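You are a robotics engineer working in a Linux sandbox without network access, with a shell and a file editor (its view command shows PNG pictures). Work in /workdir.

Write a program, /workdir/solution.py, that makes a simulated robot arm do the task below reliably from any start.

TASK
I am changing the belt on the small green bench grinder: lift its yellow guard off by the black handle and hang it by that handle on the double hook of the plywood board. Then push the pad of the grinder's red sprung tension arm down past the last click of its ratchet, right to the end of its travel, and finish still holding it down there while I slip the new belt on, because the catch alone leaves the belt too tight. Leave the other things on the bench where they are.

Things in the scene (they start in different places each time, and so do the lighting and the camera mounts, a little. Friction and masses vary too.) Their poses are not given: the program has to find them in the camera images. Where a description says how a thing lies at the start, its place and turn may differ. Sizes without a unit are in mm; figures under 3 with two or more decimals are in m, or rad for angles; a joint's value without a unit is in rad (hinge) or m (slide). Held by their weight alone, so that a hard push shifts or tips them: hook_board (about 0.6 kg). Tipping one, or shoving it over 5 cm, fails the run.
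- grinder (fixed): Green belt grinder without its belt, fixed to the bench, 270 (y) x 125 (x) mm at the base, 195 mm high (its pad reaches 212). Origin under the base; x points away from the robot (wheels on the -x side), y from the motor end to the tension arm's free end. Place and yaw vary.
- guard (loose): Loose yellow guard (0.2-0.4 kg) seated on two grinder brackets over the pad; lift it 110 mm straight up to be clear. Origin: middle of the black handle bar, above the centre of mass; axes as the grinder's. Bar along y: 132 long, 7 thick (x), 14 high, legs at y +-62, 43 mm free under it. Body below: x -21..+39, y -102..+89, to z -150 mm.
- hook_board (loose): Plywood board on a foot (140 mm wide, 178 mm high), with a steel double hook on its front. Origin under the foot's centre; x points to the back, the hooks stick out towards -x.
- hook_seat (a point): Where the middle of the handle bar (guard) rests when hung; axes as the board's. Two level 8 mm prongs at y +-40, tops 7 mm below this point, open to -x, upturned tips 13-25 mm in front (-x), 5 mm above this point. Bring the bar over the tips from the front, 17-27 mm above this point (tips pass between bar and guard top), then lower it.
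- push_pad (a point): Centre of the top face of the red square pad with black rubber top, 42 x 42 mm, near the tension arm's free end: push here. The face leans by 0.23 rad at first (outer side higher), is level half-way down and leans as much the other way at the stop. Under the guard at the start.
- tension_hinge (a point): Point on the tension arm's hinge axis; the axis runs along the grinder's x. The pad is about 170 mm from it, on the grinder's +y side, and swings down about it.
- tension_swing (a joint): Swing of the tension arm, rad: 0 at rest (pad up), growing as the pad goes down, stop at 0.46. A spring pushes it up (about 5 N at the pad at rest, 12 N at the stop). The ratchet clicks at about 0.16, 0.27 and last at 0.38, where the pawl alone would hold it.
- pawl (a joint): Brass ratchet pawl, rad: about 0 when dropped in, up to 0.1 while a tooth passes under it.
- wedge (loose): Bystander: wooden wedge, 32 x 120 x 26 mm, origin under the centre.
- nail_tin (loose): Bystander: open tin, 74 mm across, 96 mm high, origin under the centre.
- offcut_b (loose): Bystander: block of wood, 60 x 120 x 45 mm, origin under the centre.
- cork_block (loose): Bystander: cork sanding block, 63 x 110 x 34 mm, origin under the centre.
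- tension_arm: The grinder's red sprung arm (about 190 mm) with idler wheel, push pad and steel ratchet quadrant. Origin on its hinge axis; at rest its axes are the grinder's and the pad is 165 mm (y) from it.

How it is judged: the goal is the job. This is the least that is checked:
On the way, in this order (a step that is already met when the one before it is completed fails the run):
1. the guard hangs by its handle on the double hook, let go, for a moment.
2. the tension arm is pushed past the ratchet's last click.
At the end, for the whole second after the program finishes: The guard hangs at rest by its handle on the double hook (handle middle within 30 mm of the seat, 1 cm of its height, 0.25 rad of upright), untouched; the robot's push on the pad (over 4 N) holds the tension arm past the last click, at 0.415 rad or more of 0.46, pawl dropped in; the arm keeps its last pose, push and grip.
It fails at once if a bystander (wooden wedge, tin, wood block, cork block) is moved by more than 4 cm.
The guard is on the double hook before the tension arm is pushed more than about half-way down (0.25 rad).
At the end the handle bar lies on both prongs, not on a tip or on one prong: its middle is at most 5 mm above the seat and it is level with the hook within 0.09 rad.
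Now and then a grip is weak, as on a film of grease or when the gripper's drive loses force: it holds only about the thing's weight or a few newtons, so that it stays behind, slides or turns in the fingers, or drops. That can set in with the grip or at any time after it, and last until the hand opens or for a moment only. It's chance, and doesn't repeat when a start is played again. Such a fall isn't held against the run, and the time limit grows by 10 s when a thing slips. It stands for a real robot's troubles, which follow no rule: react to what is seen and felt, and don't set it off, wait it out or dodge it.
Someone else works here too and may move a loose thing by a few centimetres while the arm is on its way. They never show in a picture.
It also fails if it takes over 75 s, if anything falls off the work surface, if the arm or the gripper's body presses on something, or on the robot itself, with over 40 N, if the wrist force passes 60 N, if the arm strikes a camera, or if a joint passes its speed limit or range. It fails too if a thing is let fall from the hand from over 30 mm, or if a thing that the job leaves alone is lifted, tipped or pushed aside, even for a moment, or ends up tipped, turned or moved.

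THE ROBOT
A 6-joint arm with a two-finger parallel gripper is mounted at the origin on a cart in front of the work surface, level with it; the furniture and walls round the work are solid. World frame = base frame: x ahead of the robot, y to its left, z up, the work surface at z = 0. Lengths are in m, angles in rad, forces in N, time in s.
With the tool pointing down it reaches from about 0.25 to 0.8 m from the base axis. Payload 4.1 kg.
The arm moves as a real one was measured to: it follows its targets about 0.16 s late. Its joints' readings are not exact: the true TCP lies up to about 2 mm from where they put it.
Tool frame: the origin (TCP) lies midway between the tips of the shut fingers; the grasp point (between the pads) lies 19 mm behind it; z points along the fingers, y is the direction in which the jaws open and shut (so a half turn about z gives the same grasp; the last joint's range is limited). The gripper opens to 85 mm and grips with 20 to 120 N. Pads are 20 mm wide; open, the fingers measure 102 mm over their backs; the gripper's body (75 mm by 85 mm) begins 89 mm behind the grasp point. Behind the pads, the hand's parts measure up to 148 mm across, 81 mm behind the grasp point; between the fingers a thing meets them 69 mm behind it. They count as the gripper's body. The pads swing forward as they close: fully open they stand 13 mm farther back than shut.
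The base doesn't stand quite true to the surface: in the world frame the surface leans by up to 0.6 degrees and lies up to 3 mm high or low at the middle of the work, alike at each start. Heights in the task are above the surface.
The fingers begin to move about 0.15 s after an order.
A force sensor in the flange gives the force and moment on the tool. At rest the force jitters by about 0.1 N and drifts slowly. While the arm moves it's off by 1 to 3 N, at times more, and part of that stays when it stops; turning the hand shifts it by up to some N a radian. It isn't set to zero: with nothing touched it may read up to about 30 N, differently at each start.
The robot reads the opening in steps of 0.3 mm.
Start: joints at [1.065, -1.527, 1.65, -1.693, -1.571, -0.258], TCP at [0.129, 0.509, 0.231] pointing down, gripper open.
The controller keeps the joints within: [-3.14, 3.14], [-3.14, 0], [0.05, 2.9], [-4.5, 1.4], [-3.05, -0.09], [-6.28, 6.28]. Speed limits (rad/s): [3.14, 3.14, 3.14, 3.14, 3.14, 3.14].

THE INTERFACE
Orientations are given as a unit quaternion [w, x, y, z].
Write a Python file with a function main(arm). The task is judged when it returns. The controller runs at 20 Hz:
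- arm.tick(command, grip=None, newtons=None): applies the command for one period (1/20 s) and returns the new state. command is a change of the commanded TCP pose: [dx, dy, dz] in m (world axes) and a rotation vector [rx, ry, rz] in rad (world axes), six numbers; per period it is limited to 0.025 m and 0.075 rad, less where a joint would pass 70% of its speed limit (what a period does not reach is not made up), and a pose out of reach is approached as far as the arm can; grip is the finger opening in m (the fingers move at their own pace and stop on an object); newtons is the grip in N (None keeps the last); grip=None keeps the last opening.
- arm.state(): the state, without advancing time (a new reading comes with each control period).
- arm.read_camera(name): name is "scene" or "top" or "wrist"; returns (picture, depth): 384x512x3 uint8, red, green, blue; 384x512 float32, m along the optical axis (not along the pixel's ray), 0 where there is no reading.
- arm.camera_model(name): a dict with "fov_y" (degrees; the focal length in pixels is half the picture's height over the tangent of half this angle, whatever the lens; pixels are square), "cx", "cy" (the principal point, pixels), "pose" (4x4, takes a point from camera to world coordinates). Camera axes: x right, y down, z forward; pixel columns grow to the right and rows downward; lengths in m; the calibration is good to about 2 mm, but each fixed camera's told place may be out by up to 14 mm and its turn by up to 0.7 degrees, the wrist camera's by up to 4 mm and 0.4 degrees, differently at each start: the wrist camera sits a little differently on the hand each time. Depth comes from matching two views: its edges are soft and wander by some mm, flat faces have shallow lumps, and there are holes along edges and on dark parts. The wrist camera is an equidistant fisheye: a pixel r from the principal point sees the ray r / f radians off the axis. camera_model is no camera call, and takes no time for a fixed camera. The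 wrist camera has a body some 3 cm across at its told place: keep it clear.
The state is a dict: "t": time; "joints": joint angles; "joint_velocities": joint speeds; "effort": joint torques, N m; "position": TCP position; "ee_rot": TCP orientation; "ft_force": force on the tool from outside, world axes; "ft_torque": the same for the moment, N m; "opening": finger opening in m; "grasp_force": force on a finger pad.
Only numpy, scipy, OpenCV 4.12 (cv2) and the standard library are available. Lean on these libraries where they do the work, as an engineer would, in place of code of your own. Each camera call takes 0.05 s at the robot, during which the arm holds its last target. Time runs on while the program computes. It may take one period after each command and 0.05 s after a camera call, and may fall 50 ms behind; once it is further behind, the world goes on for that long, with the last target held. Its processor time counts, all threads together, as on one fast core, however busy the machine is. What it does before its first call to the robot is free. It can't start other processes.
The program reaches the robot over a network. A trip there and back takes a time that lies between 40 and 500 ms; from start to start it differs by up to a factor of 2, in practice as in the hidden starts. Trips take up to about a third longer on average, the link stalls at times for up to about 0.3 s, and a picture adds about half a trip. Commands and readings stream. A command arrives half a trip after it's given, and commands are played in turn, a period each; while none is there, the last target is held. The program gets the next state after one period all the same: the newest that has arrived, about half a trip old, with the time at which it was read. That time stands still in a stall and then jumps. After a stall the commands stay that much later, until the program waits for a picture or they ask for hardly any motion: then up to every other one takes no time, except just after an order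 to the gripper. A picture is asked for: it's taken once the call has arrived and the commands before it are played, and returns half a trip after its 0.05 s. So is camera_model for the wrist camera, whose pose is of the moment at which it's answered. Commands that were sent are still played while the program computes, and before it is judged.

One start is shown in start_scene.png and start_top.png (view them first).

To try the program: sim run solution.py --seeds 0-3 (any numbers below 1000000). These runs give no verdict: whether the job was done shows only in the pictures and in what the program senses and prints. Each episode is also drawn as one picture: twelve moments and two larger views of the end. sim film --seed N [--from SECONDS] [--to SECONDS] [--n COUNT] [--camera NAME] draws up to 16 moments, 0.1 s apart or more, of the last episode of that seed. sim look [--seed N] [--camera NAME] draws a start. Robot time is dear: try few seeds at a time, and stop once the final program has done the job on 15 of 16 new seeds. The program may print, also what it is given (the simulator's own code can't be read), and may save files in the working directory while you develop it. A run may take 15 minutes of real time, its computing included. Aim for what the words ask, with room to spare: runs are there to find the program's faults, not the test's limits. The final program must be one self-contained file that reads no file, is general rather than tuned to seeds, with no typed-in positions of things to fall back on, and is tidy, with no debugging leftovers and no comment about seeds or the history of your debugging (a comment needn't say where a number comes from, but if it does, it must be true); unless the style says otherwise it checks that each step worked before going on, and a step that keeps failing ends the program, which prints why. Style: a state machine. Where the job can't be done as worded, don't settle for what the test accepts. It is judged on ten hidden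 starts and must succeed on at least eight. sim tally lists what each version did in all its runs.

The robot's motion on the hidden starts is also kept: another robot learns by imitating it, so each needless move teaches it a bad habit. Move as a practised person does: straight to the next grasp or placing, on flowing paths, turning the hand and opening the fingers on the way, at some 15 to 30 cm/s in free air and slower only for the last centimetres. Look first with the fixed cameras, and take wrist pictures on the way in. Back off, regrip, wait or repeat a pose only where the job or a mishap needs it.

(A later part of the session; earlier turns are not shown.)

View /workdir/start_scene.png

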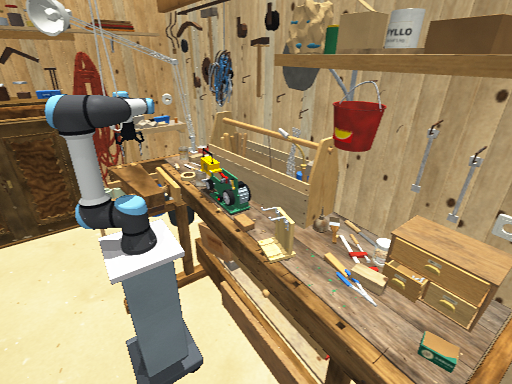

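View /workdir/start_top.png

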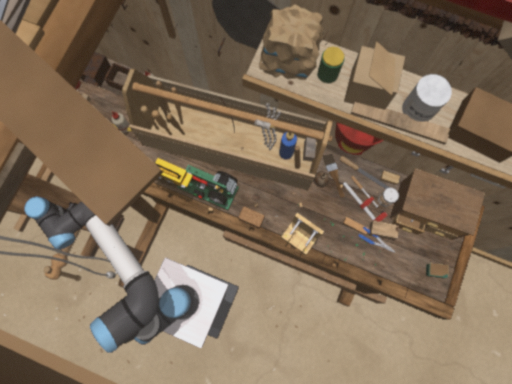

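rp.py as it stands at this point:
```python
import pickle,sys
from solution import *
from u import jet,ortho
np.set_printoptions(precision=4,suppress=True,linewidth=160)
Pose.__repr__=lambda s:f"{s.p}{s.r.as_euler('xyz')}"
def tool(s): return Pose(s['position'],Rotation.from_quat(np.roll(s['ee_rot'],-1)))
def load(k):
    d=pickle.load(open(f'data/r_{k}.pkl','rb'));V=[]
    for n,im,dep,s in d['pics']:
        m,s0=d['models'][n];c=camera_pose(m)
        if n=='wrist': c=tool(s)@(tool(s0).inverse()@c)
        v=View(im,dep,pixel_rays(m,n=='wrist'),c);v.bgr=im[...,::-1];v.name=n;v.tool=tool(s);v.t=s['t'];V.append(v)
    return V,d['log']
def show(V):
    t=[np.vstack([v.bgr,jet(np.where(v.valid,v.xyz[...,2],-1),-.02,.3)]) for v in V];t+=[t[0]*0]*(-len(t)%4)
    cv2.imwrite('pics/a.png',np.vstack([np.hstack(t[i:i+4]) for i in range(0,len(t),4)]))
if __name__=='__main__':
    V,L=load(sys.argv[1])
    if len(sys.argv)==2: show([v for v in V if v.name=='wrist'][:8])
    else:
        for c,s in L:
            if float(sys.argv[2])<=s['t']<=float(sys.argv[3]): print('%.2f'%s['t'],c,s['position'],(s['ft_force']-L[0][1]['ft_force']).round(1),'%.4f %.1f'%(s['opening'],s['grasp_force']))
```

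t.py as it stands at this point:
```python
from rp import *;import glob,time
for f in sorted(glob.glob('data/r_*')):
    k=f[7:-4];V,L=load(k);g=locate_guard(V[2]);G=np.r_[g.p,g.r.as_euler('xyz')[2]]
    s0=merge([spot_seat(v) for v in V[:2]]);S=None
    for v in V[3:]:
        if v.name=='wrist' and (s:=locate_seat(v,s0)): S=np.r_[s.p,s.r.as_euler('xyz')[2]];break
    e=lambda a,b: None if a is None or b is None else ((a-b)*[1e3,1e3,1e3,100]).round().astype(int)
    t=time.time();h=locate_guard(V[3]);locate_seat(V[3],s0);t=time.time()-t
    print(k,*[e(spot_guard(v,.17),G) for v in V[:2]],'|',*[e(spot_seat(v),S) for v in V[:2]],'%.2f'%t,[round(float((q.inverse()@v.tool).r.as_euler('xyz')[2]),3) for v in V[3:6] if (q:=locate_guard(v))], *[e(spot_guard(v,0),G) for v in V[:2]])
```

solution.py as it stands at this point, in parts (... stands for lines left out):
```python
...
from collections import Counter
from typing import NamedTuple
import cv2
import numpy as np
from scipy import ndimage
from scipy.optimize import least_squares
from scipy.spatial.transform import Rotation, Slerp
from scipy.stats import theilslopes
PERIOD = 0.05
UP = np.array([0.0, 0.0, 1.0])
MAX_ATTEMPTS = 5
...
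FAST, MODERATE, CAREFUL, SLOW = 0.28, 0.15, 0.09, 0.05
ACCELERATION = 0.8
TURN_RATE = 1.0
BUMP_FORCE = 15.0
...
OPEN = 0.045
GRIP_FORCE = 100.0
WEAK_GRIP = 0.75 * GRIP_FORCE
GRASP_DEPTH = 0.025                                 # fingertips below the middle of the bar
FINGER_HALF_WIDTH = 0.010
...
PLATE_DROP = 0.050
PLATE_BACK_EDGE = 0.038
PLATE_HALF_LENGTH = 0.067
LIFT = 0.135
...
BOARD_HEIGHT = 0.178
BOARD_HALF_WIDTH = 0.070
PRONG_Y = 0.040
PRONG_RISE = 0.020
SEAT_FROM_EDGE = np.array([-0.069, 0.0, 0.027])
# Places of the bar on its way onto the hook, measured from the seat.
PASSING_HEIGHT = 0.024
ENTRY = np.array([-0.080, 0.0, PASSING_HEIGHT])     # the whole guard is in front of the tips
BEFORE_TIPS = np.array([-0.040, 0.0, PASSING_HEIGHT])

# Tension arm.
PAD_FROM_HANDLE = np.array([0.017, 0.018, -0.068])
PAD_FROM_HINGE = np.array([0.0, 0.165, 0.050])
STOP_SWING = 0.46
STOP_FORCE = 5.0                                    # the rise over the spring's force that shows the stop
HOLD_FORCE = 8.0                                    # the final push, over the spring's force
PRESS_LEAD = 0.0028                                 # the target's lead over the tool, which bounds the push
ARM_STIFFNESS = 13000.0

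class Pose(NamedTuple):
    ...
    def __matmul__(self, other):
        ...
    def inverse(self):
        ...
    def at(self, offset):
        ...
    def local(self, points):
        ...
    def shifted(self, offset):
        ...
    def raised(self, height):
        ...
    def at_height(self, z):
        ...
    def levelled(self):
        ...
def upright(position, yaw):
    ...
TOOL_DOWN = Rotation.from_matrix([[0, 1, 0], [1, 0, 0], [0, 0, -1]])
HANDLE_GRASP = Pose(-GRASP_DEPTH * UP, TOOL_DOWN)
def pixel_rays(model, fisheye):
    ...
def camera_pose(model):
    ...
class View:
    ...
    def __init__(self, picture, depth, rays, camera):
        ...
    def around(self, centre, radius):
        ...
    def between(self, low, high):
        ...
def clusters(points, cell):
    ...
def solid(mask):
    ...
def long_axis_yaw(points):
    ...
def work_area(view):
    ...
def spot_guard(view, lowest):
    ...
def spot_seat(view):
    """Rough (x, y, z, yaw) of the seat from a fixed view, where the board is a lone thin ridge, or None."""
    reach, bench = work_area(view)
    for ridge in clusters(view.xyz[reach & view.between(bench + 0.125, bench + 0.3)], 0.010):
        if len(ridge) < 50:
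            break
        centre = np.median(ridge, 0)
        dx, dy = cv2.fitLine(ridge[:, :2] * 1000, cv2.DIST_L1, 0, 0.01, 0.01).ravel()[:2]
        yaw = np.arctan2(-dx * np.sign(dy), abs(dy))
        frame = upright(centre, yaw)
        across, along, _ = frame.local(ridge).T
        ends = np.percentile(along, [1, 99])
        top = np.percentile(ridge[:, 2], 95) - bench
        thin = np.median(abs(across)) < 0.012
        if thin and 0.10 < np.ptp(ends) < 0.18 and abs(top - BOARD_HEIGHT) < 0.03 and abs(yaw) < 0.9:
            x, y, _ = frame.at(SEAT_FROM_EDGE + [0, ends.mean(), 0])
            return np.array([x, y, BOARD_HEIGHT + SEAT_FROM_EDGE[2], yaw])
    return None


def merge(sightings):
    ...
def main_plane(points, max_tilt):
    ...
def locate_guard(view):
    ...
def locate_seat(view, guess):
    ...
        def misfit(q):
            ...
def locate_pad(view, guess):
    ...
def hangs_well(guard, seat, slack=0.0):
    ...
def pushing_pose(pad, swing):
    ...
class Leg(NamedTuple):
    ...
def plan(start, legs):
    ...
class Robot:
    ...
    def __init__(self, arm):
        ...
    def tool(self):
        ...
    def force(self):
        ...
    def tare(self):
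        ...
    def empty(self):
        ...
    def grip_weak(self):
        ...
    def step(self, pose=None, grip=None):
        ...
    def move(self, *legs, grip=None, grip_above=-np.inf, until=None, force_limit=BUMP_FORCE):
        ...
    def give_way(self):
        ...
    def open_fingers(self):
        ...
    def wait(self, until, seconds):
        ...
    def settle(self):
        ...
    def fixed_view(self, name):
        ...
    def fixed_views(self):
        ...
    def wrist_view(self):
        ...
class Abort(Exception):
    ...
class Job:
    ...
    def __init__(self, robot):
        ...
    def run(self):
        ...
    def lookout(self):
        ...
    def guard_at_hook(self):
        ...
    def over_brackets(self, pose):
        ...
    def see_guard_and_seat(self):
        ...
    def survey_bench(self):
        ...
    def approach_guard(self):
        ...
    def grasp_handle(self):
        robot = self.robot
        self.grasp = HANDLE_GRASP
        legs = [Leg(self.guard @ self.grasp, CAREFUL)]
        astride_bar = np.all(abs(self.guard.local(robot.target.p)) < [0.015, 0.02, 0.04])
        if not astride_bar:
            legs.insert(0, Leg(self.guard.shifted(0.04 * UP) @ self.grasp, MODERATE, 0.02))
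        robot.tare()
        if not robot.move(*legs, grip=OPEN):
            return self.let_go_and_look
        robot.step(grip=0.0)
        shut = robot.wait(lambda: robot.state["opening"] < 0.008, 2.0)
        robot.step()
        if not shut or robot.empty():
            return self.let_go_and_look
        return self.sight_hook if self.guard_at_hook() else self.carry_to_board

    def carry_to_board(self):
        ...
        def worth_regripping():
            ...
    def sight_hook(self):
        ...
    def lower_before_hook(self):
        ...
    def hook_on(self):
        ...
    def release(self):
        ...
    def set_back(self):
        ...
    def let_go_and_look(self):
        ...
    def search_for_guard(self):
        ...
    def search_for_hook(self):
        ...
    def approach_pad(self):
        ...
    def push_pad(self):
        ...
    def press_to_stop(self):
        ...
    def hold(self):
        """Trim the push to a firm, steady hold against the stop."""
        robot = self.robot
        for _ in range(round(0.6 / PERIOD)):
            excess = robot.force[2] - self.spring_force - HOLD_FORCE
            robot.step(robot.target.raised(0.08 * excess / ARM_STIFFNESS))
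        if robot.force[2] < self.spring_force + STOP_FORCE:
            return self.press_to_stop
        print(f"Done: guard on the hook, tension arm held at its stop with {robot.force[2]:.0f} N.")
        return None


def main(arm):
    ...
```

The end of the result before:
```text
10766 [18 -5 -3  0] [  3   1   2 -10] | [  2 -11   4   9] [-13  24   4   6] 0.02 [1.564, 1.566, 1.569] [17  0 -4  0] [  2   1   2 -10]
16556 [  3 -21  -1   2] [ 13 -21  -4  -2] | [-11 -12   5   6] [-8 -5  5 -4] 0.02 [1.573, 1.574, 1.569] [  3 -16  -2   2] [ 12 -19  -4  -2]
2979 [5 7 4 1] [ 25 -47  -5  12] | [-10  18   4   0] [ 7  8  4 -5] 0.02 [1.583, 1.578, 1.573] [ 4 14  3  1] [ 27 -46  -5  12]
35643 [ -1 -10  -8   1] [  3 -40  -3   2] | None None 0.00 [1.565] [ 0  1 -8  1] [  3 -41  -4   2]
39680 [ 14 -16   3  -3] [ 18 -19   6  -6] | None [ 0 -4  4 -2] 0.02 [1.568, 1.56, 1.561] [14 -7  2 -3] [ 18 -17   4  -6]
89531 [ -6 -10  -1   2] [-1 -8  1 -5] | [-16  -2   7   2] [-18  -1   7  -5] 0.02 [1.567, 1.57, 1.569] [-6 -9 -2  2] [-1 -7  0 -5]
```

```bash
cd /workdir; cat > t2.py <<'E'
from rp import *
V,L=load(39680)
for view in V[:2]:
    reach, bench = work_area(view)
    for r in clusters(view.xyz[reach & view.between(bench + 0.125, bench + 0.3)], 0.010)[:6]:
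        dx, dy = cv2.fitLine(r[:, :2] * 1000, cv2.DIST_L1, 0, 0.01, 0.01).ravel()[:2];yaw=np.arctan2(-dx * np.sign(dy), abs(dy))
        l=upright(np.median(r,0),yaw).local(r)
        print(view.name,len(r),np.median(r,0),yaw,np.median(abs(l[:,0])),np.ptp(np.percentile(l[:,1],[1,99])),np.percentile(r[:,2],95))
E
python3 t2.py; cat solution.py rec.py > dev.py; sim run dev.py --seeds 2,3,6,7 | grep -v drawn
```

```text
scene 2969 [ 0.6738 -0.1106  0.2026] 0.11686668 0.004813930492690551 0.8299610864425325 0.28147736
scene 618 [0.4752 0.1155 0.192 ] 0.4503462 0.02156246470689685 0.32663206753620994 0.24290858
scene 25 [0.7027 0.3206 0.2671] -0.17362413 0.0029837248734402044 0.032290055256471856 0.30111635
scene 4 [0.4105 0.3043 0.1419] 1.4837927 0.001007457980176837 0.017788876786947704 0.14483653
scene 4 [0.4265 0.3672 0.1427] -0.7759017 0.00043661335570133707 0.005471699659536705 0.15033264
scene 3 [0.5784 0.3363 0.1373] 0.6888545 0.003536310966718987 0.012342415788039483 0.14802898
top 2362 [0.6725 0.1158 0.2101] 0.109955154 0.019937342822232404 0.8213150791189936 0.28273258
top 875 [0.4584 0.1386 0.1899] 0.46074182 0.013377853008827247 0.328404449885744 0.25867727
top 139 [ 0.6073 -0.2721  0.1611] -0.12740918 0.0038776254434993614 0.11296816817105788 0.17716473
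top 55 [0.7044 0.3169 0.2475] -1.1217816 0.004374501984560068 0.03793800557198785 0.30237013
top 5 [0.7761 0.3258 0.2987] -0.058018517 0.00039232092859248425 0.020092693335550714 0.3050561
top 5 [ 0.8326 -0.1009  0.2682] -1.5374221 0.0024695874414890876 0.01980465087799472 0.29651326
seed 2: ran (20.62 s, 0.07 s of it while the program computed)
  peaks (forces smoothed over 0.04 s; joint_speed as a share of its limit): {'wrist_N': 27.89, 'joint_speed': 0.25}; upsets: ['hook_board was moved 19 mm at 10.5 s']
  printed:
    key 2979
      0.0 s  survey_bench
      0.0 s  approach_guard
      2.8 s  grasp_handle
      4.3 s  carry_to_board
      7.7 s  sight_hook
           (True, True) hand [ -1.  -2. -25.] rel [-80.8  11.7 191.1] [-0.    0.   -0.01] [-0. -1. -2.] 91
      7.9 s  lower_before_hook
      9.1 s  sight_hook
           (True, True) hand [ -1.  -2. -25.] rel [-79.3  -3.7  24.3] [0.   0.   0.01] [ 0. -1. -2.] 91
      9.2 s  hook_on
     10.6 s  sight_hook
           (True, True) hand [ -1.  -1. -25.] rel [ -6.1 -18.5   0.8] [0.   0.   0.01] [ 0. -1. -1.] 92
     10.8 s  hook_on
     12.0 s  sight_hook
           (True, True) hand [ -1.  -2. -25.] rel [-0.3  1.2  0.7] [ 0.    0.   -0.02] [ 0. -0. -2.] 91
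     12.2 s  release
           (True, True) hand [ -1.  -2. -24.] rel [-0.   0.  -0.3] [ 0.01  0.   -0.  ] [ 0. -1.  0.] 0
     12.7 s  approach_pad
     15.8 s  push_pad
     17.7 s  press_to_stop
     18.6 s  hold
    Done: guard on the hook, tension arm held at its stop with 25 N.
           stop-pred 1.6 z 0.1329 [-6.8  9.6 24.9] pad [ 0.0166  0.0174 -0.0699]
seed 3: ran (20.0 s, 0.07 s of it while the program computed)
  peaks (forces smoothed over 0.04 s; joint_speed as a share of its limit): {'wrist_N': 27.24, 'joint_speed': 0.25}; upsets: ['hook_board was moved 25 mm at 8.7 s']
  printed:
    key 35643
      0.0 s  survey_bench
      0.0 s  approach_guard
      2.9 s  grasp_handle
      4.4 s  carry_to_board
      7.7 s  sight_hook
           (True, True) hand [ -0.  -1. -25.] rel [-86.3 -13.7 190.6] [-0.    0.01  0.06] [ 0.  0. -2.] 88
      7.9 s  lower_before_hook
      9.1 s  sight_hook
           (True, True) hand [ -0.  -1. -25.] rel [-68.3 -22.7  24.8] [0. 0. 0.] [-0. -0. -2.] 88
      9.3 s  hook_on
     10.6 s  sight_hook
           (True, True) hand [ -0.  -2. -25.] rel [-1.4  0.7  0.3] [ 0.   -0.   -0.01] [-1.  1.  3.] 88
     10.8 s  release
           (True, True) hand [ -0.  -2. -25.] rel [-1.  -0.2  0. ] [0.01 0.   0.  ] [0. 0. 0.] 0
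     11.5 s  approach_pad
     14.3 s  push_pad
     16.4 s  press_to_stop
     18.0 s  hold
    Done: guard on the hook, tension arm held at its stop with 25 N.
           stop-pred -1.9 z 0.1317 [-3.3 10.2 24.7] pad [ 0.0173  0.018  -0.0701]
seed 6: ran (21.36 s, 0.06 s of it while the program computed)
  peaks (forces smoothed over 0.04 s; joint_speed as a share of its limit): {'wrist_N': 25.99, 'joint_speed': 0.23}
  printed:
    key 38512
      0.0 s  survey_bench
      0.0 s  approach_guard
      3.2 s  grasp_handle
      4.6 s  carry_to_board
      8.2 s  sight_hook
           (True, True) hand [ -1.  -3. -25.] rel [-85.6  10.  191.6] [-0.    0.01 -0.03] [-1.  0. -3.] 88
      8.4 s  lower_before_hook
      9.6 s  sight_hook
           (True, True) hand [ -1.  -3. -25.] rel [-79.5  -1.9  24. ] [0.   0.   0.01] [-1. -0. -2.] 88
      9.8 s  hook_on
     11.2 s  sight_hook
           (True, True) hand [ -1.  -3. -25.] rel [-1.3  1.   0.6] [ 0.    0.   -0.01] [-2. -0. -0.] 88
     11.5 s  release
           (True, True) hand [ -1.  -3. -25.] rel [-0.9  0.1 -0.3] [0.01 0.   0.01] [-1. -0.  0.] 0
     12.1 s  approach_pad
     15.3 s  push_pad
     17.3 s  press_to_stop
     19.3 s  hold
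    Done: guard on the hook, tension arm held at its stop with 24 N.
           stop-pred -2.3 z 0.1319 [-3.4  9.5 24.4] pad [ 0.0149  0.02   -0.0696]
seed 7: ran (20.18 s, 0.06 s of it while the program computed)
  peaks (forces smoothed over 0.04 s; joint_speed as a share of its limit): {'wrist_N': 26.59, 'joint_speed': 0.24}
  printed:
    key 21120
      0.0 s  survey_bench
      0.0 s  approach_guard
      2.5 s  grasp_handle
      4.0 s  carry_to_board
      7.7 s  sight_hook
           (True, True) hand [  0.  -3. -25.] rel [-81.9  -5.8 192.1] [-0.    0.    0.06] [ 1. -0. -3.] 90
      7.8 s  lower_before_hook
      9.0 s  sight_hook
           (True, True) hand [  0.  -3. -25.] rel [-79.7  -2.7  24.1] [ 0.   -0.    0.01] [ 1. -1. -3.] 90
      9.2 s  hook_on
     10.6 s  sight_hook
           (True, True) hand [  0.  -3. -25.] rel [-1.   1.1  0.3] [-0.    0.   -0.01] [ 1. -1. -1.] 90
     10.7 s  release
           (True, True) hand [  1.  -4. -25.] rel [-1.2  1.  -0.2] [ 0.01  0.   -0.01] [ 1. -1.  0.] 0
     11.3 s  approach_pad
     14.6 s  push_pad
     16.6 s  press_to_stop
     18.2 s  hold
    Done: guard on the hook, tension arm held at its stop with 23 N.
           stop-pred -1.5 z 0.1326 [-5.6  8.4 23.4] pad [ 0.017   0.0193 -0.0688]
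4 run
```

```bash
cd /workdir; python3 rp.py 38512 16 21 | awk 'NR%2'; cp $(ls -t pics/film_*_6.png | head -1) pics/a.png
```

View /workdir/pics/a.png

```text
16.03 [0.5108 0.2346 0.2209] [0.511  0.2198 0.2454] [-1.1 -0.7  1.6] 0.0000 0.0
16.12 [0.5108 0.2355 0.2123] [0.511  0.2262 0.2363] [-1.4 -0.2  1.7] 0.0000 0.0
16.23 [0.511  0.2372 0.2037] [0.5109 0.232  0.2256] [-0.6 -0.4  0.8] 0.0000 0.0
16.32 [0.5112 0.2392 0.1952] [0.5109 0.2341 0.2188] [-0.6 -1.  -0.4] 0.0000 0.0
16.43 [0.5113 0.2405 0.1865] [0.5111 0.2363 0.2095] [-1.4  1.8  6.7] -0.0000 3.0
16.52 [0.5114 0.2416 0.1778] [0.5114 0.2383 0.2021] [-1.5  4.4  9. ] -0.0000 3.4
16.62 [0.5115 0.2422 0.169 ] [0.5116 0.2403 0.1937] [-0.9  5.3  8.6] -0.0000 3.9
16.73 [0.5115 0.2424 0.1602] [0.5117 0.2416 0.1851] [-0.7  6.   8.6] -0.0000 3.8
16.82 [0.5115 0.2421 0.1515] [0.5119 0.2427 0.1771] [-0.5  9.1  9.7] -0.0000 4.6
16.93 [0.5114 0.2413 0.1428] [0.512  0.2435 0.167 ] [-0.5 10.6 11.6] -0.0000 5.2
17.01 [0.5114 0.241  0.139 ] [0.5121 0.2436 0.1605] [-1.2 10.4 11.1] -0.0000 5.9
17.05 [0.5114 0.241  0.139 ] [0.5121 0.2437 0.1569] [-0.8 12.1 11.8] -0.0000 6.1
17.23 [0.5114 0.241  0.139 ] [0.512  0.2431 0.144 ] [ 0.6 13.9 10.7] -0.0000 6.4
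17.33 [0.5114 0.241  0.139 ] [0.512  0.2429 0.1413] [ 0.8 14.8 10.6] -0.0000 6.5
17.43 [0.5114 0.241  0.1381] [0.512  0.2429 0.1406] [ 1.  14.6 11.1] -0.0000 6.6
17.52 [0.5114 0.241  0.1377] [0.512  0.2429 0.1404] [ 0.8 14.4 11.2] -0.0000 6.6
17.62 [0.5114 0.241  0.1374] [0.512  0.2428 0.1399] [ 0.7 14.5 10.8] -0.0000 6.6
17.73 [0.5114 0.241  0.1368] [0.512  0.2428 0.1393] [ 1.1 13.9 10.9] -0.0000 6.6
17.83 [0.5114 0.241  0.1363] [0.512  0.2428 0.139 ] [ 0.9 13.7 11.2] -0.0000 6.6
17.93 [0.5114 0.241  0.1361] [0.512  0.2428 0.1386] [ 0.8 13.1 11.5] -0.0000 6.6
18.02 [0.5114 0.241  0.1355] [0.512  0.2428 0.1381] [ 0.8 13.5 11.2] -0.0000 6.6
18.13 [0.5114 0.241  0.135 ] [0.512  0.2427 0.1376] [ 0.8 13.3 11.2] -0.0000 6.6
18.22 [0.5114 0.241  0.1346] [0.512  0.2427 0.1372] [ 0.5 13.2 11.3] -0.0000 6.7
18.32 [0.5114 0.241  0.1341] [0.512  0.2427 0.1367] [ 0.3 12.8 11.4] -0.0000 6.7
18.43 [0.5114 0.241  0.1337] [0.512  0.2427 0.1362] [ 0.6 12.9 11.5] -0.0000 6.7
18.53 [0.5114 0.241  0.1332] [0.512  0.2426 0.1358] [ 0.6 12.6 11.7] -0.0000 6.7
18.62 [0.5114 0.241  0.1328] [0.512  0.2426 0.1353] [ 0.7 12.2 11.6] -0.0000 6.7
18.73 [0.5114 0.241  0.1324] [0.512  0.2426 0.1349] [ 0.5 11.8 11.7] -0.0000 6.7
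18.82 [0.5114 0.241  0.1319] [0.512  0.2426 0.1345] [ 0.6 11.7 11.9] -0.0000 6.7
18.92 [0.5114 0.241  0.1314] [0.512  0.2425 0.134 ] [ 0.1 11.1 11.9] -0.0000 6.7
19.02 [0.5114 0.241  0.131 ] [0.512  0.2425 0.1335] [ 0.2 11.2 11.9] -0.0000 6.7
19.12 [0.5114 0.241  0.1305] [0.512  0.2425 0.1331] [ 0.1 10.6 12. ] -0.0000 6.7
19.21 [0.5114 0.241  0.1301] [0.512  0.2424 0.1327] [-0.  10.7 11.7] -0.0000 6.7
19.33 [0.5114 0.241  0.1296] [0.5121 0.2425 0.1323] [-1.  10.6 16.2] -0.0000 8.9
19.43 [0.5114 0.241  0.1296] [0.5122 0.2425 0.1321] [-2.  10.2 19.6] -0.0000 10.4
19.52 [0.5114 0.241  0.1296] [0.5122 0.2425 0.1319] [-3.5 10.  22.7] -0.0000 11.8
19.62 [0.5114 0.241  0.1297] [0.5123 0.2425 0.1318] [-3.7  9.6 24. ] -0.0000 12.5
19.73 [0.5114 0.241  0.1298] [0.5123 0.2425 0.1318] [-4.2  9.8 24.2] -0.0000 12.7
19.82 [0.5114 0.241  0.1298] [0.5123 0.2425 0.1318] [-4.   9.5 24. ] -0.0000 12.6
19.93 [0.5114 0.241  0.1299] [0.5123 0.2425 0.1319] [-4.   9.4 23.7] -0.0000 12.3
```

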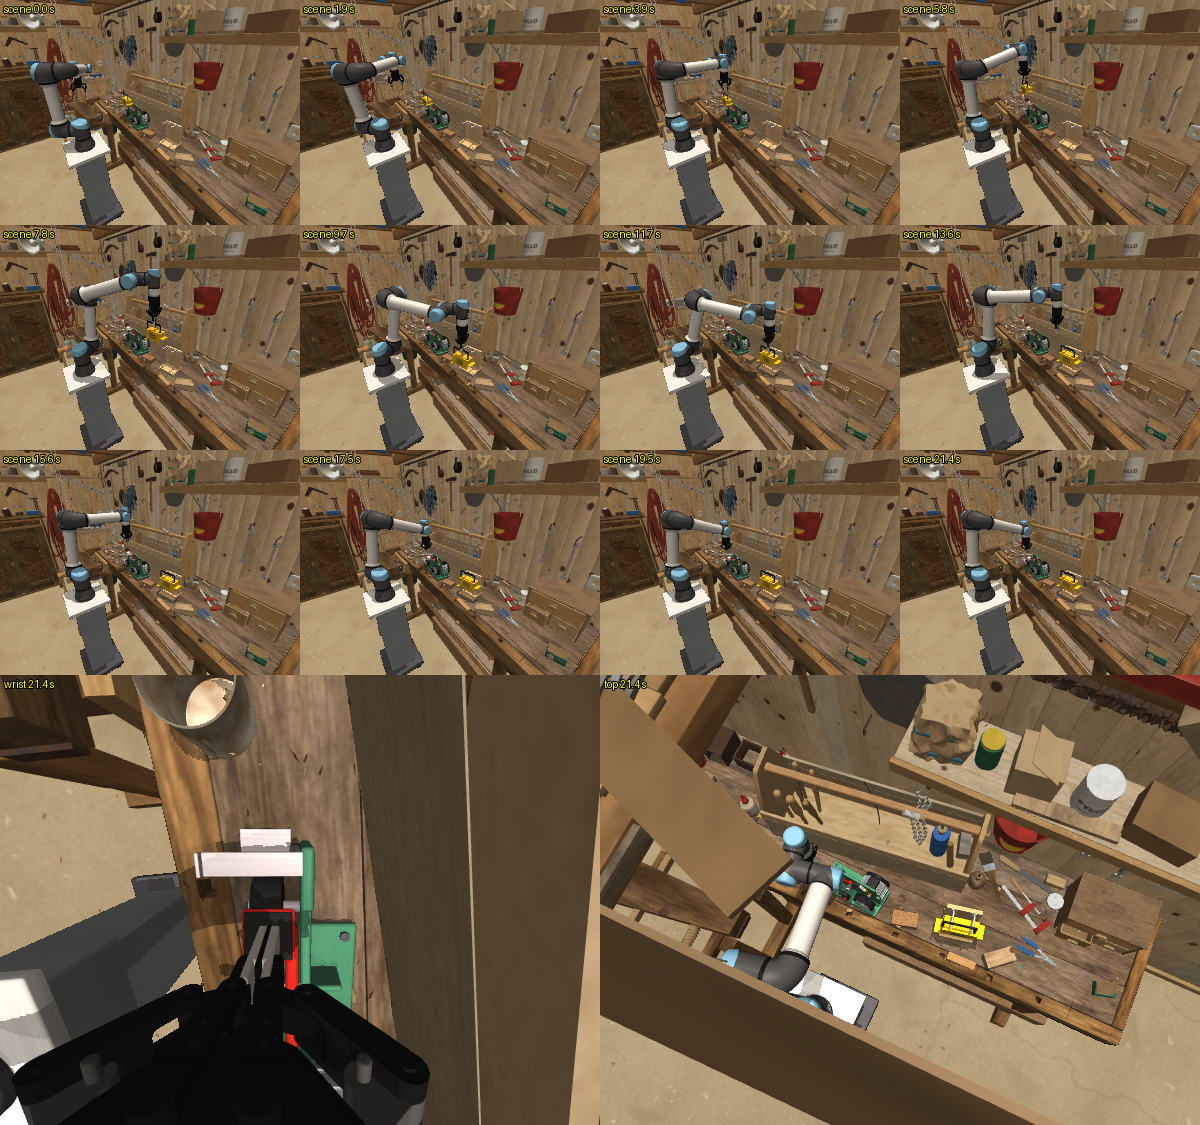

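```bash
cd /workdir; python3 - <<'E'
s=open('solution.py').read()
def r(a,b):
    global s
    assert a in s,a
    s=s.replace(a,b)
r("0.165, 0.050]","0.165, 0.062]")
r("0.08 * excess","0.12 * excess")
r('''    for ridge in clusters(view.xyz[reach & view.between(bench + 0.125, bench + 0.3)], 0.010):
        if len(ridge) < 50:
            break
''','''    # The higher cut parts the board from tall things that stand close behind it.
    cuts = (view.xyz[reach & view.between(bench + floor, bench + 0.3)] for floor in (0.125, 0.155))
    for ridge in (group for cut in cuts for group in clusters(cut, 0.010) if len(group) >= 50):
''')
r('''        robot.step()
        if not shut or''','''        robot.wait(lambda: robot.empty() or not robot.grip_weak(), 0.5)
        if not shut or''')
open('solution.py','w').write(s)
E
python3 t.py | cut -c1-110; cat solution.py rec.py > dev.py; sim run dev.py --seeds 8-15 > o1.txt; cat > sm.py <<'E'
import sys,re
for b in re.split(r'\n(?=seed \d+:)',open(sys.argv[1]).read()):
    L=b.split('\n');print(L[0][:150],L[1].split('limit):')[-1]);st=re.findall(r' s  (\w+)',b)
    odd=len(st)!=14 or 'Done' not in b
    rel=[l for l in L if 'rel' in l]
    for l in L[2:]:
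        if 'drawn' not in l and(odd or 'key' in l or 'stop-pred' in l or l in rel[-1:]): print(l)
E
python3 sm.py o1.txt
```

```text
10766 [18 -5 -3  0] [  3   1   2 -10] | [  2 -11   4   9] [-13  24   4   6] 0.02 [1.564, 1.566, 1.569] [17  0 
16556 [  3 -21  -1   2] [ 13 -21  -4  -2] | [-11 -12   5   6] [-8 -5  5 -4] 0.02 [1.573, 1.574, 1.569] [  3 -1
21120 None [ 11 -10   1  -7] | [ 7 -8  4 10] [-11  -2   4   0] 0.02 [1.562, 1.561, 1.564] None [10 -8  0 -7]
2979 [ 25 -46  -3  -6] [3 3 6 2] | [10  0  4  1] [-9 18  4  0] 0.02 [1.583, 1.583, 1.574] [ 26 -46  -3  -6] [3
35643 [  1 -44  -4  -1] [  0 -14  -8   2] | [ -5 -24   1   9] [-8  1  1  2] 0.02 [1.567, 1.566, 1.566] [  1 -4
38512 [  2 -22  -7  -8] [ 0 -6 -1  1] | [-4 -4  2 -9] [-12  10   2   3] 0.02 [1.568, 1.569, 1.571] [  2 -22  -
39680 [ 14 -16   3  -3] [ 18 -19   6  -6] | [ -5 -13   4   4] [ 0 -4  4 -2] 0.02 [1.568, 1.56, 1.561] [14 -7  
89531 [ -6 -10  -1   2] [-1 -8  1 -5] | [-16  -2   7   2] [-18  -1   7  -5] 0.02 [1.567, 1.57, 1.569] [-6 -9 -
seed 8: ran (20.12 s, 0.06 s of it while the program computed)  {'wrist_N': 30.29, 'joint_speed': 0.23}; upsets: ['hook_board was moved 16 mm at 11.6 s']
    key 1873
           (True, True) hand [ -0.  -4. -24.] rel [ -6.7 -14.2  -0.4] [ 0.01 -0.    0.  ] [ 0. -0.  1.] 0
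           stop-pred -0.4 z 0.1316 [-7.9 -5.9 26.6] pad [ 0.0147  0.0194 -0.0696]
seed 9: ran (19.08 s, 0.07 s of it while the program computed)  {'wrist_N': 31.67, 'joint_speed': 0.29}; upsets: ['hook_board was moved 22 mm at 10.4 s']
    key 38868
           (True, True) hand [ -1.  -2. -24.] rel [ 13.2 -15.8  -0.4] [ 0.02  0.   -0.01] [ 0. -2.  1.] 0
           stop-pred -0.8 z 0.1296 [-5.9 -7.2 27.5] pad [ 0.0173  0.0184 -0.0702]
seed 10: ran (21.84 s, 0.06 s of it while the program computed)  {'wrist_N': 32.06, 'joint_speed': 0.25}
  printed:
    key 25834
      0.0 s  survey_bench
      0.0 s  approach_guard
      2.9 s  grasp_handle
      4.4 s  carry_to_board
      4.8 s  set_back
      5.5 s  let_go_and_look
           (True, False) hand [ 3. -2. -6.] rel [ 99.1 551.3  70.7] [ 0.01  0.   -0.06] [-1.  0. -1.] 0
      6.2 s  grasp_handle
      7.2 s  carry_to_board
     10.6 s  sight_hook
           (True, True) hand [  2.  -1. -25.] rel [-82.5  10.8 191.3] [ 0.    0.   -0.01] [ 0. -0. -2.] 93
     10.7 s  lower_before_hook
     11.9 s  sight_hook
           (True, True) hand [  2.  -0. -25.] rel [-79.9  -1.2  27. ] [0.   0.   0.01] [ 0. -1. -2.] 93
     12.2 s  hook_on
     13.6 s  sight_hook
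           (True, True) hand [  2.  -1. -25.] rel [-1.2  0.8  0.1] [ 0.    0.   -0.01] [-2.  2. 11.] 94
     13.8 s  release
           (True, True) hand [  2.  -1. -26.] rel [-1.2  0.1 -0.2] [ 0.01  0.01 -0.  ] [ 1. -1.  1.] 0
     14.4 s  approach_pad
     17.4 s  push_pad
     19.3 s  press_to_stop
     19.9 s  hold
    Done: guard on the hook, tension arm held at its stop with 28 N.
           stop-pred 3.2 z 0.1317 [-5.9 -9.1 27.9] pad [ 0.0165  0.0192 -0.0699]
seed 11: ran (18.12 s, 0.07 s of it while the program computed)  {'wrist_N': 33.23, 'joint_speed': 0.24}
    key 58801
           (True, True) hand [ -2.  -2. -23.] rel [-1.4 -0.4 -0.6] [ 0.01 -0.01  0.02] [ 0. -0.  0.] 0
           stop-pred 1.3 z 0.1320 [-7.5 -8.3 27.1] pad [ 0.0169  0.0178 -0.0693]
seed 12: ran (20.19 s, 0.05 s of it while the program computed)  {'wrist_N': 29.68, 'joint_speed': 0.23}
    key 32191
           (True, True) hand [  1.  -2. -24.] rel [-1.5 -0.  -0. ] [0.01 0.01 0.  ] [-0. -1.  1.] 0
           stop-pred -4.0 z 0.1307 [-8.1 -3.8 25.3] pad [ 0.0171  0.0198 -0.0692]
seed 13: ran (19.32 s, 0.06 s of it while the program computed)  {'wrist_N': 31.93, 'joint_speed': 0.26}; upsets: ['hook_board was moved 32 mm at 8.7 s']
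    key 20050
           (True, True) hand [ -2.  -3. -24.] rel [-1.5  0.6 -0.7] [ 0.01 -0.01 -0.  ] [ 1. -1. -0.] 0
           stop-pred -0.3 z 0.1302 [-7.2 -7.7 26.1] pad [ 0.0171  0.0187 -0.0702]
seed 14: ran (19.71 s, 0.06 s of it while the program computed)  {'wrist_N': 31.08, 'joint_speed': 0.23}
    key 48668
           (True, True) hand [ -1.  -3. -25.] rel [-1.2  0.2  0.1] [ 0.01  0.01 -0.01] [-1.  0.  0.] 0
           stop-pred 1.1 z 0.1320 [-6.9 -9.  26.3] pad [ 0.0164  0.0183 -0.0702]
seed 15: ran (20.35 s, 0.07 s of it while the program computed)  {'wrist_N': 30.51, 'joint_speed': 0.23}
    key 16403
           (True, True) hand [  4.  -3. -26.] rel [-0.6 -0.2 -0. ] [0.01 0.02 0.  ] [ 1. -1.  1.] 0
           stop-pred -0.6 z 0.1317 [-6.9 -6.8 25.5] pad [ 0.0166  0.0193 -0.0699]
```

```bash
cd /workdir; python3 rp.py 48668 17 19 ; sed -i 's/0.165, 0.062\]/0.165, 0.057]/' solution.py
cat > inj.py <<'E'
_t=_Rec.tick
def _tick(s,c,**k):
    st=s.a.state();held=st['grasp_force']>50;p=s.cmd
    trig={1873:held and p[2]>.262 and p[1]>0, 58801:held and p[1]<-.12, 32191:held and p[1]<-.2 and p[2]<.24,
          48668:held and p[1]<-.2 and p[2]<.19, 16403:held and p[2]>.35}[s.key]
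    if trig and not hasattr(s,'n'): s.n=0;print('   INJECT',st['t'])
    if hasattr(s,'n'):
        s.n+=1
        if s.n==1:k=dict(grip=.014)
        if s.n==8:k=dict(grip=0.)
    return _t(s,c,**k)
_Rec.tick=_tick
E
cat solution.py rec.py inj.py > devinj.py; sim run devinj.py --seeds 8,11,12,14,15 > o2.txt; python3 sm.py o2.txt
```

```text
17.00 [0.4699 0.2861 0.1338] [0.4705 0.2858 0.1364] [-1.8 -5.3 13.3] -0.0000 5.7
17.06 [0.4699 0.2861 0.1336] [0.4705 0.2857 0.136 ] [-2.  -5.1 13.3] -0.0000 5.7
17.11 [0.4699 0.2861 0.1332] [0.4705 0.2857 0.1356] [-1.8 -5.3 13. ] -0.0000 5.7
17.15 [0.4699 0.2861 0.1328] [0.4705 0.2857 0.1354] [-1.7 -5.5 13.2] -0.0000 5.7
17.21 [0.4699 0.2861 0.1326] [0.4705 0.2857 0.1351] [-1.9 -5.6 12.9] -0.0000 5.7
17.26 [0.4699 0.2861 0.1323] [0.4705 0.2857 0.1348] [-2.  -5.4 13.4] -0.0000 5.7
17.31 [0.4699 0.2861 0.132 ] [0.4705 0.2857 0.1345] [-1.9 -5.7 13.2] -0.0000 5.7
17.36 [0.4699 0.2861 0.1317] [0.4705 0.2856 0.1342] [-1.8 -5.8 13.1] -0.0000 5.7
17.38 [0.4699 0.2861 0.1314] [0.4705 0.2856 0.134 ] [-2.  -5.8 13.3] -0.0000 5.7
17.38 [0.4699 0.2861 0.1312] [0.4705 0.2856 0.134 ] [-2.  -5.8 13.3] -0.0000 5.7
17.50 [0.4699 0.2861 0.1312] [0.4705 0.2856 0.1333] [-2.1 -6.4 13.6] -0.0000 5.7
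17.56 [0.4699 0.2861 0.1307] [0.4705 0.2856 0.133 ] [-2.  -6.5 13.8] -0.0000 5.7
17.60 [0.4699 0.2861 0.1302] [0.4705 0.2856 0.1328] [-2.3 -6.6 13.6] -0.0000 5.7
17.65 [0.4699 0.2861 0.13  ] [0.4705 0.2855 0.1326] [-2.6 -7.1 15.4] -0.0000 6.6
17.71 [0.4699 0.2861 0.1298] [0.4706 0.2855 0.1325] [-3.6 -7.3 18.6] -0.0000 7.9
17.75 [0.4699 0.2861 0.1298] [0.4706 0.2855 0.1323] [-4.9 -7.6 20.9] -0.0000 9.1
17.81 [0.4699 0.2861 0.1298] [0.4707 0.2855 0.1321] [-6.2 -8.3 24.4] -0.0000 10.8
17.86 [0.4699 0.2861 0.1299] [0.4707 0.2855 0.132 ] [-7.1 -9.2 26.3] -0.0000 11.8
17.91 [0.4699 0.2861 0.1299] [0.4708 0.2855 0.1319] [-7.8 -9.4 28.3] -0.0000 12.5
17.95 [0.4699 0.2861 0.13  ] [0.4708 0.2855 0.1319] [-7.9 -9.6 28.7] -0.0000 12.8
18.01 [0.4699 0.2861 0.1301] [0.4708 0.2855 0.1319] [-8.  -9.7 29.1] -0.0000 12.9
18.06 [0.4699 0.2861 0.1302] [0.4708 0.2855 0.1319] [-7.9 -9.7 29. ] -0.0000 12.9
18.11 [0.4699 0.2861 0.1302] [0.4708 0.2855 0.1319] [-7.7 -9.5 28.6] -0.0000 12.7
18.16 [0.4699 0.2861 0.1303] [0.4708 0.2855 0.1319] [-7.6 -9.6 28.1] -0.0000 12.5
18.19 [0.4699 0.2861 0.1304] [0.4708 0.2855 0.1319] [-7.6 -9.6 27.5] -0.0000 12.3
18.26 [0.4699 0.2861 0.1305] [0.4708 0.2855 0.132 ] [-7.4 -9.3 26.6] -0.0000 11.9
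18.31 [0.4699 0.2861 0.1305] [0.4708 0.2855 0.132 ] [-6.9 -9.2 26.1] -0.0000 11.6
seed 8: ran (23.35 s, 0.06 s of it while the program computed)  {'wrist_N': 27.01, 'joint_speed': 0.23}; upsets: ['hook_board was moved 16 mm at 13.9 s']
  printed:
    key 1873
      0.0 s  survey_bench
      0.0 s  approach_guard
      3.3 s  grasp_handle
      4.8 s  carry_to_board
       INJECT 4.9583
      5.4 s  set_back
      5.7 s  let_go_and_look
           (True, False) hand [ 2. -2. 22.] rel [-107.6  499.9   73.9] [ 0.01 -0.   -0.02] [ 0. -0. -1.] 0
      6.4 s  grasp_handle
      7.7 s  carry_to_board
     10.8 s  sight_hook
           (True, True) hand [  1.  -1. -25.] rel [-77.1  -3.8 189.5] [ 0.    0.   -0.01] [ 0.  1. -2.] 89
     11.0 s  lower_before_hook
     12.2 s  sight_hook
           (True, True) hand [  1.  -1. -25.] rel [-79.6  -1.2  27.5] [ 0.   -0.    0.01] [ 0. -0. -2.] 89
     12.4 s  hook_on
     13.8 s  sight_hook
           (True, True) hand [  1.  -1. -25.] rel [ -7.2 -14.8  -0.5] [0.01 0.   0.01] [-1.  2. 12.] 90
     14.1 s  release
           (True, True) hand [  1.  -1. -26.] rel [ -7.1 -14.4  -0.5] [ 0.01  0.01 -0.  ] [0. 0. 1.] 0
     14.8 s  approach_pad
     17.6 s  push_pad
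     19.6 s  press_to_stop
     21.3 s  hold
    Done: guard on the hook, tension arm held at its stop with 26 N.
           stop-pred -0.8 z 0.1316 [-5.3  5.2 25.5] pad [ 0.0146  0.0193 -0.0697]
seed 11: ran (15.36 s, 0.07 s of it while the program computed)  {'wrist_N': 4.48, 'joint_speed': 0.25}
  printed:
    key 58801
      0.0 s  survey_bench
      0.0 s  approach_guard
      2.6 s  grasp_handle
      4.2 s  carry_to_board
       INJECT 6.4583
      7.1 s  sight_hook
           (False, True) hand [  19. -452.   95.] rel [-120.8  463.9   73.8] [ 0.01 -0.   -0.  ] [-0.  1. -0.] 0
      7.4 s  let_go_and_look
           (False, True) hand [  19. -452.   95.] rel [-123.5  462.9   73.8] [ 0.01 -0.    0.  ] [ 0.  0. -0.] 0
      7.9 s  search_for_guard
      8.2 s  approach_guard
     11.0 s  search_for_guard
     12.2 s  approach_guard
     14.0 s  search_for_guard
    Stopped: the guard does not stand with its handle up, so it cannot be picked up.
seed 12: ran (18.59 s, 0.06 s of it while the program computed)  {'wrist_N': 4.05, 'joint_speed': 0.31}
  printed:
    key 32191
      0.0 s  survey_bench
      0.0 s  approach_guard
      3.0 s  grasp_handle
      4.5 s  carry_to_board
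      7.9 s  sight_hook
           (True, True) hand [  1.  -1. -24.] rel [-80.5   8.8 190.2] [-0.    0.01 -0.02] [ 0. -0. -2.] 86
      8.1 s  lower_before_hook
       INJECT 8.7583
      9.3 s  sight_hook
           (True, True) hand [-99.  54.  24.] rel [-15.6 -35.  -88.7] [0.23 0.66 0.11] [ 0. -1.  1.] 0
      9.4 s  hook_on
      9.7 s  sight_hook
           (False, True) hand [-99.  54.  24.] rel [-15.5 -35.5 -89.5] [0.22 0.66 0.12] [ 0. -1.  1.] 0
      9.9 s  let_go_and_look
           (False, True) hand [-99.  54.  24.] rel [-15.7 -35.3 -89.3] [0.22 0.66 0.11] [ 0. -1.  0.] 0
     10.5 s  search_for_guard
     11.4 s  approach_guard
     13.8 s  search_for_guard
     14.9 s  approach_guard
     17.3 s  search_for_guard
    Stopped: the guard does not stand with its handle up, so it cannot be picked up.
seed 14: ran (22.57 s, 0.06 s of it while the program computed)  {'wrist_N': 19.74, 'joint_speed': 0.23}
  printed:
    key 48668
      0.0 s  survey_bench
      0.0 s  approach_guard
      2.8 s  grasp_handle
      4.2 s  carry_to_board
      4.7 s  set_back
      5.4 s  let_go_and_look
           (True, False) hand [ -2.  -2. -20.] rel [-145.9  620.1   73.4] [0.01 0.   0.24] [ 0. -0. -0.] 0
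      6.0 s  grasp_handle
      6.8 s  carry_to_board
     10.3 s  sight_hook
           (True, True) hand [ -1.  -1. -25.] rel [-91.1  11.2 192.8] [-0.    0.01  0.02] [-0.  1. -2.] 90
     10.5 s  lower_before_hook
     11.7 s  sight_hook
           (True, True) hand [ -1.  -1. -25.] rel [-80.   -2.2  24. ] [ 0.   -0.    0.02] [-0.  0. -2.] 90
     11.9 s  hook_on
       INJECT 12.8083
     13.3 s  sight_hook
           (True, True) hand [ -1.  -3. -25.] rel [-1.2  2.6  0.3] [ 0.01  0.01 -0.02] [-1.  1.  6.] 59
     13.5 s  release
           (True, True) hand [ -1.  -3. -25.] rel [-1.   1.8  0.1] [ 0.01  0.01 -0.01] [-0.  1.  1.] 0
     14.1 s  approach_pad
     17.4 s  push_pad
     19.3 s  press_to_stop
     20.6 s  hold
    Done: guard on the hook, tension arm held at its stop with 20 N.
           stop-pred -0.1 z 0.1320 [-3.8  3.4 20. ] pad [ 0.0165  0.0202 -0.0695]
seed 15: ran (26.27 s, 0.05 s of it while the program computed)  {'wrist_N': 27.3, 'joint_speed': 0.24}
  printed:
    key 16403
      0.0 s  survey_bench
      0.0 s  approach_guard
      2.8 s  grasp_handle
      4.3 s  carry_to_board
       INJECT 4.9833
      6.0 s  set_back
      6.2 s  let_go_and_look
           (True, False) hand [  -3. -117.  109.] rel [-114.7  642.5   75.6] [0.04 0.01 0.14] [ 0. -0.  0.] 0
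      7.2 s  approach_guard
      8.6 s  grasp_handle
     10.2 s  carry_to_board
     13.9 s  sight_hook
           (True, True) hand [  3.  -1. -26.] rel [-86.9  -1.1 193.1] [-0.    0.    0.03] [ 1.  1. -3.] 90
     14.2 s  lower_before_hook
     15.3 s  sight_hook
           (True, True) hand [  3.  -1. -26.] rel [-80.1  -3.3  23.7] [ 0. -0.  0.] [ 1.  0. -2.] 90
     15.5 s  hook_on
     16.9 s  sight_hook
           (True, True) hand [  3.  -1. -26.] rel [-1.   0.5  0. ] [ 0.  0. -0.] [-0.  1.  2.] 90
     17.1 s  release
           (True, True) hand [  4.  -1. -26.] rel [-1.1  0.  -0. ] [0.01 0.02 0.  ] [ 1. -0.  0.] 0
     17.7 s  approach_pad
     21.1 s  push_pad
     22.9 s  press_to_stop
     24.3 s  hold
    Done: guard on the hook, tension arm held at its stop with 25 N.
           stop-pred -1.2 z 0.1318 [-6.1  4.8 24.6] pad [ 0.0167  0.0189 -0.0696]
5 run
```

```bash
cd /workdir; python3 -c "
from rp import *
o=[]
for k in (58801,32191):
    V=load(k)[0];W=[v for v in V if v.name=='wrist'];S=[v for v in V if v.name=='scene'][-1]
    o.append(np.hstack([W[-1].bgr,jet(np.where(W[-1].valid,W[-1].xyz[...,2],-1),-.02,.2),cv2.resize(S.bgr[170:290,190:350],(512,384),interpolation=cv2.INTER_CUBIC)]))
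cv2.imwrite('pics/a.png',np.vstack(o))"; grep -n "PAD_FROM_HINGE =" solution.py
```

View /workdir/pics/a.png

```text
53:PAD_FROM_HINGE = np.array([0.0, 0.165, 0.057])
```

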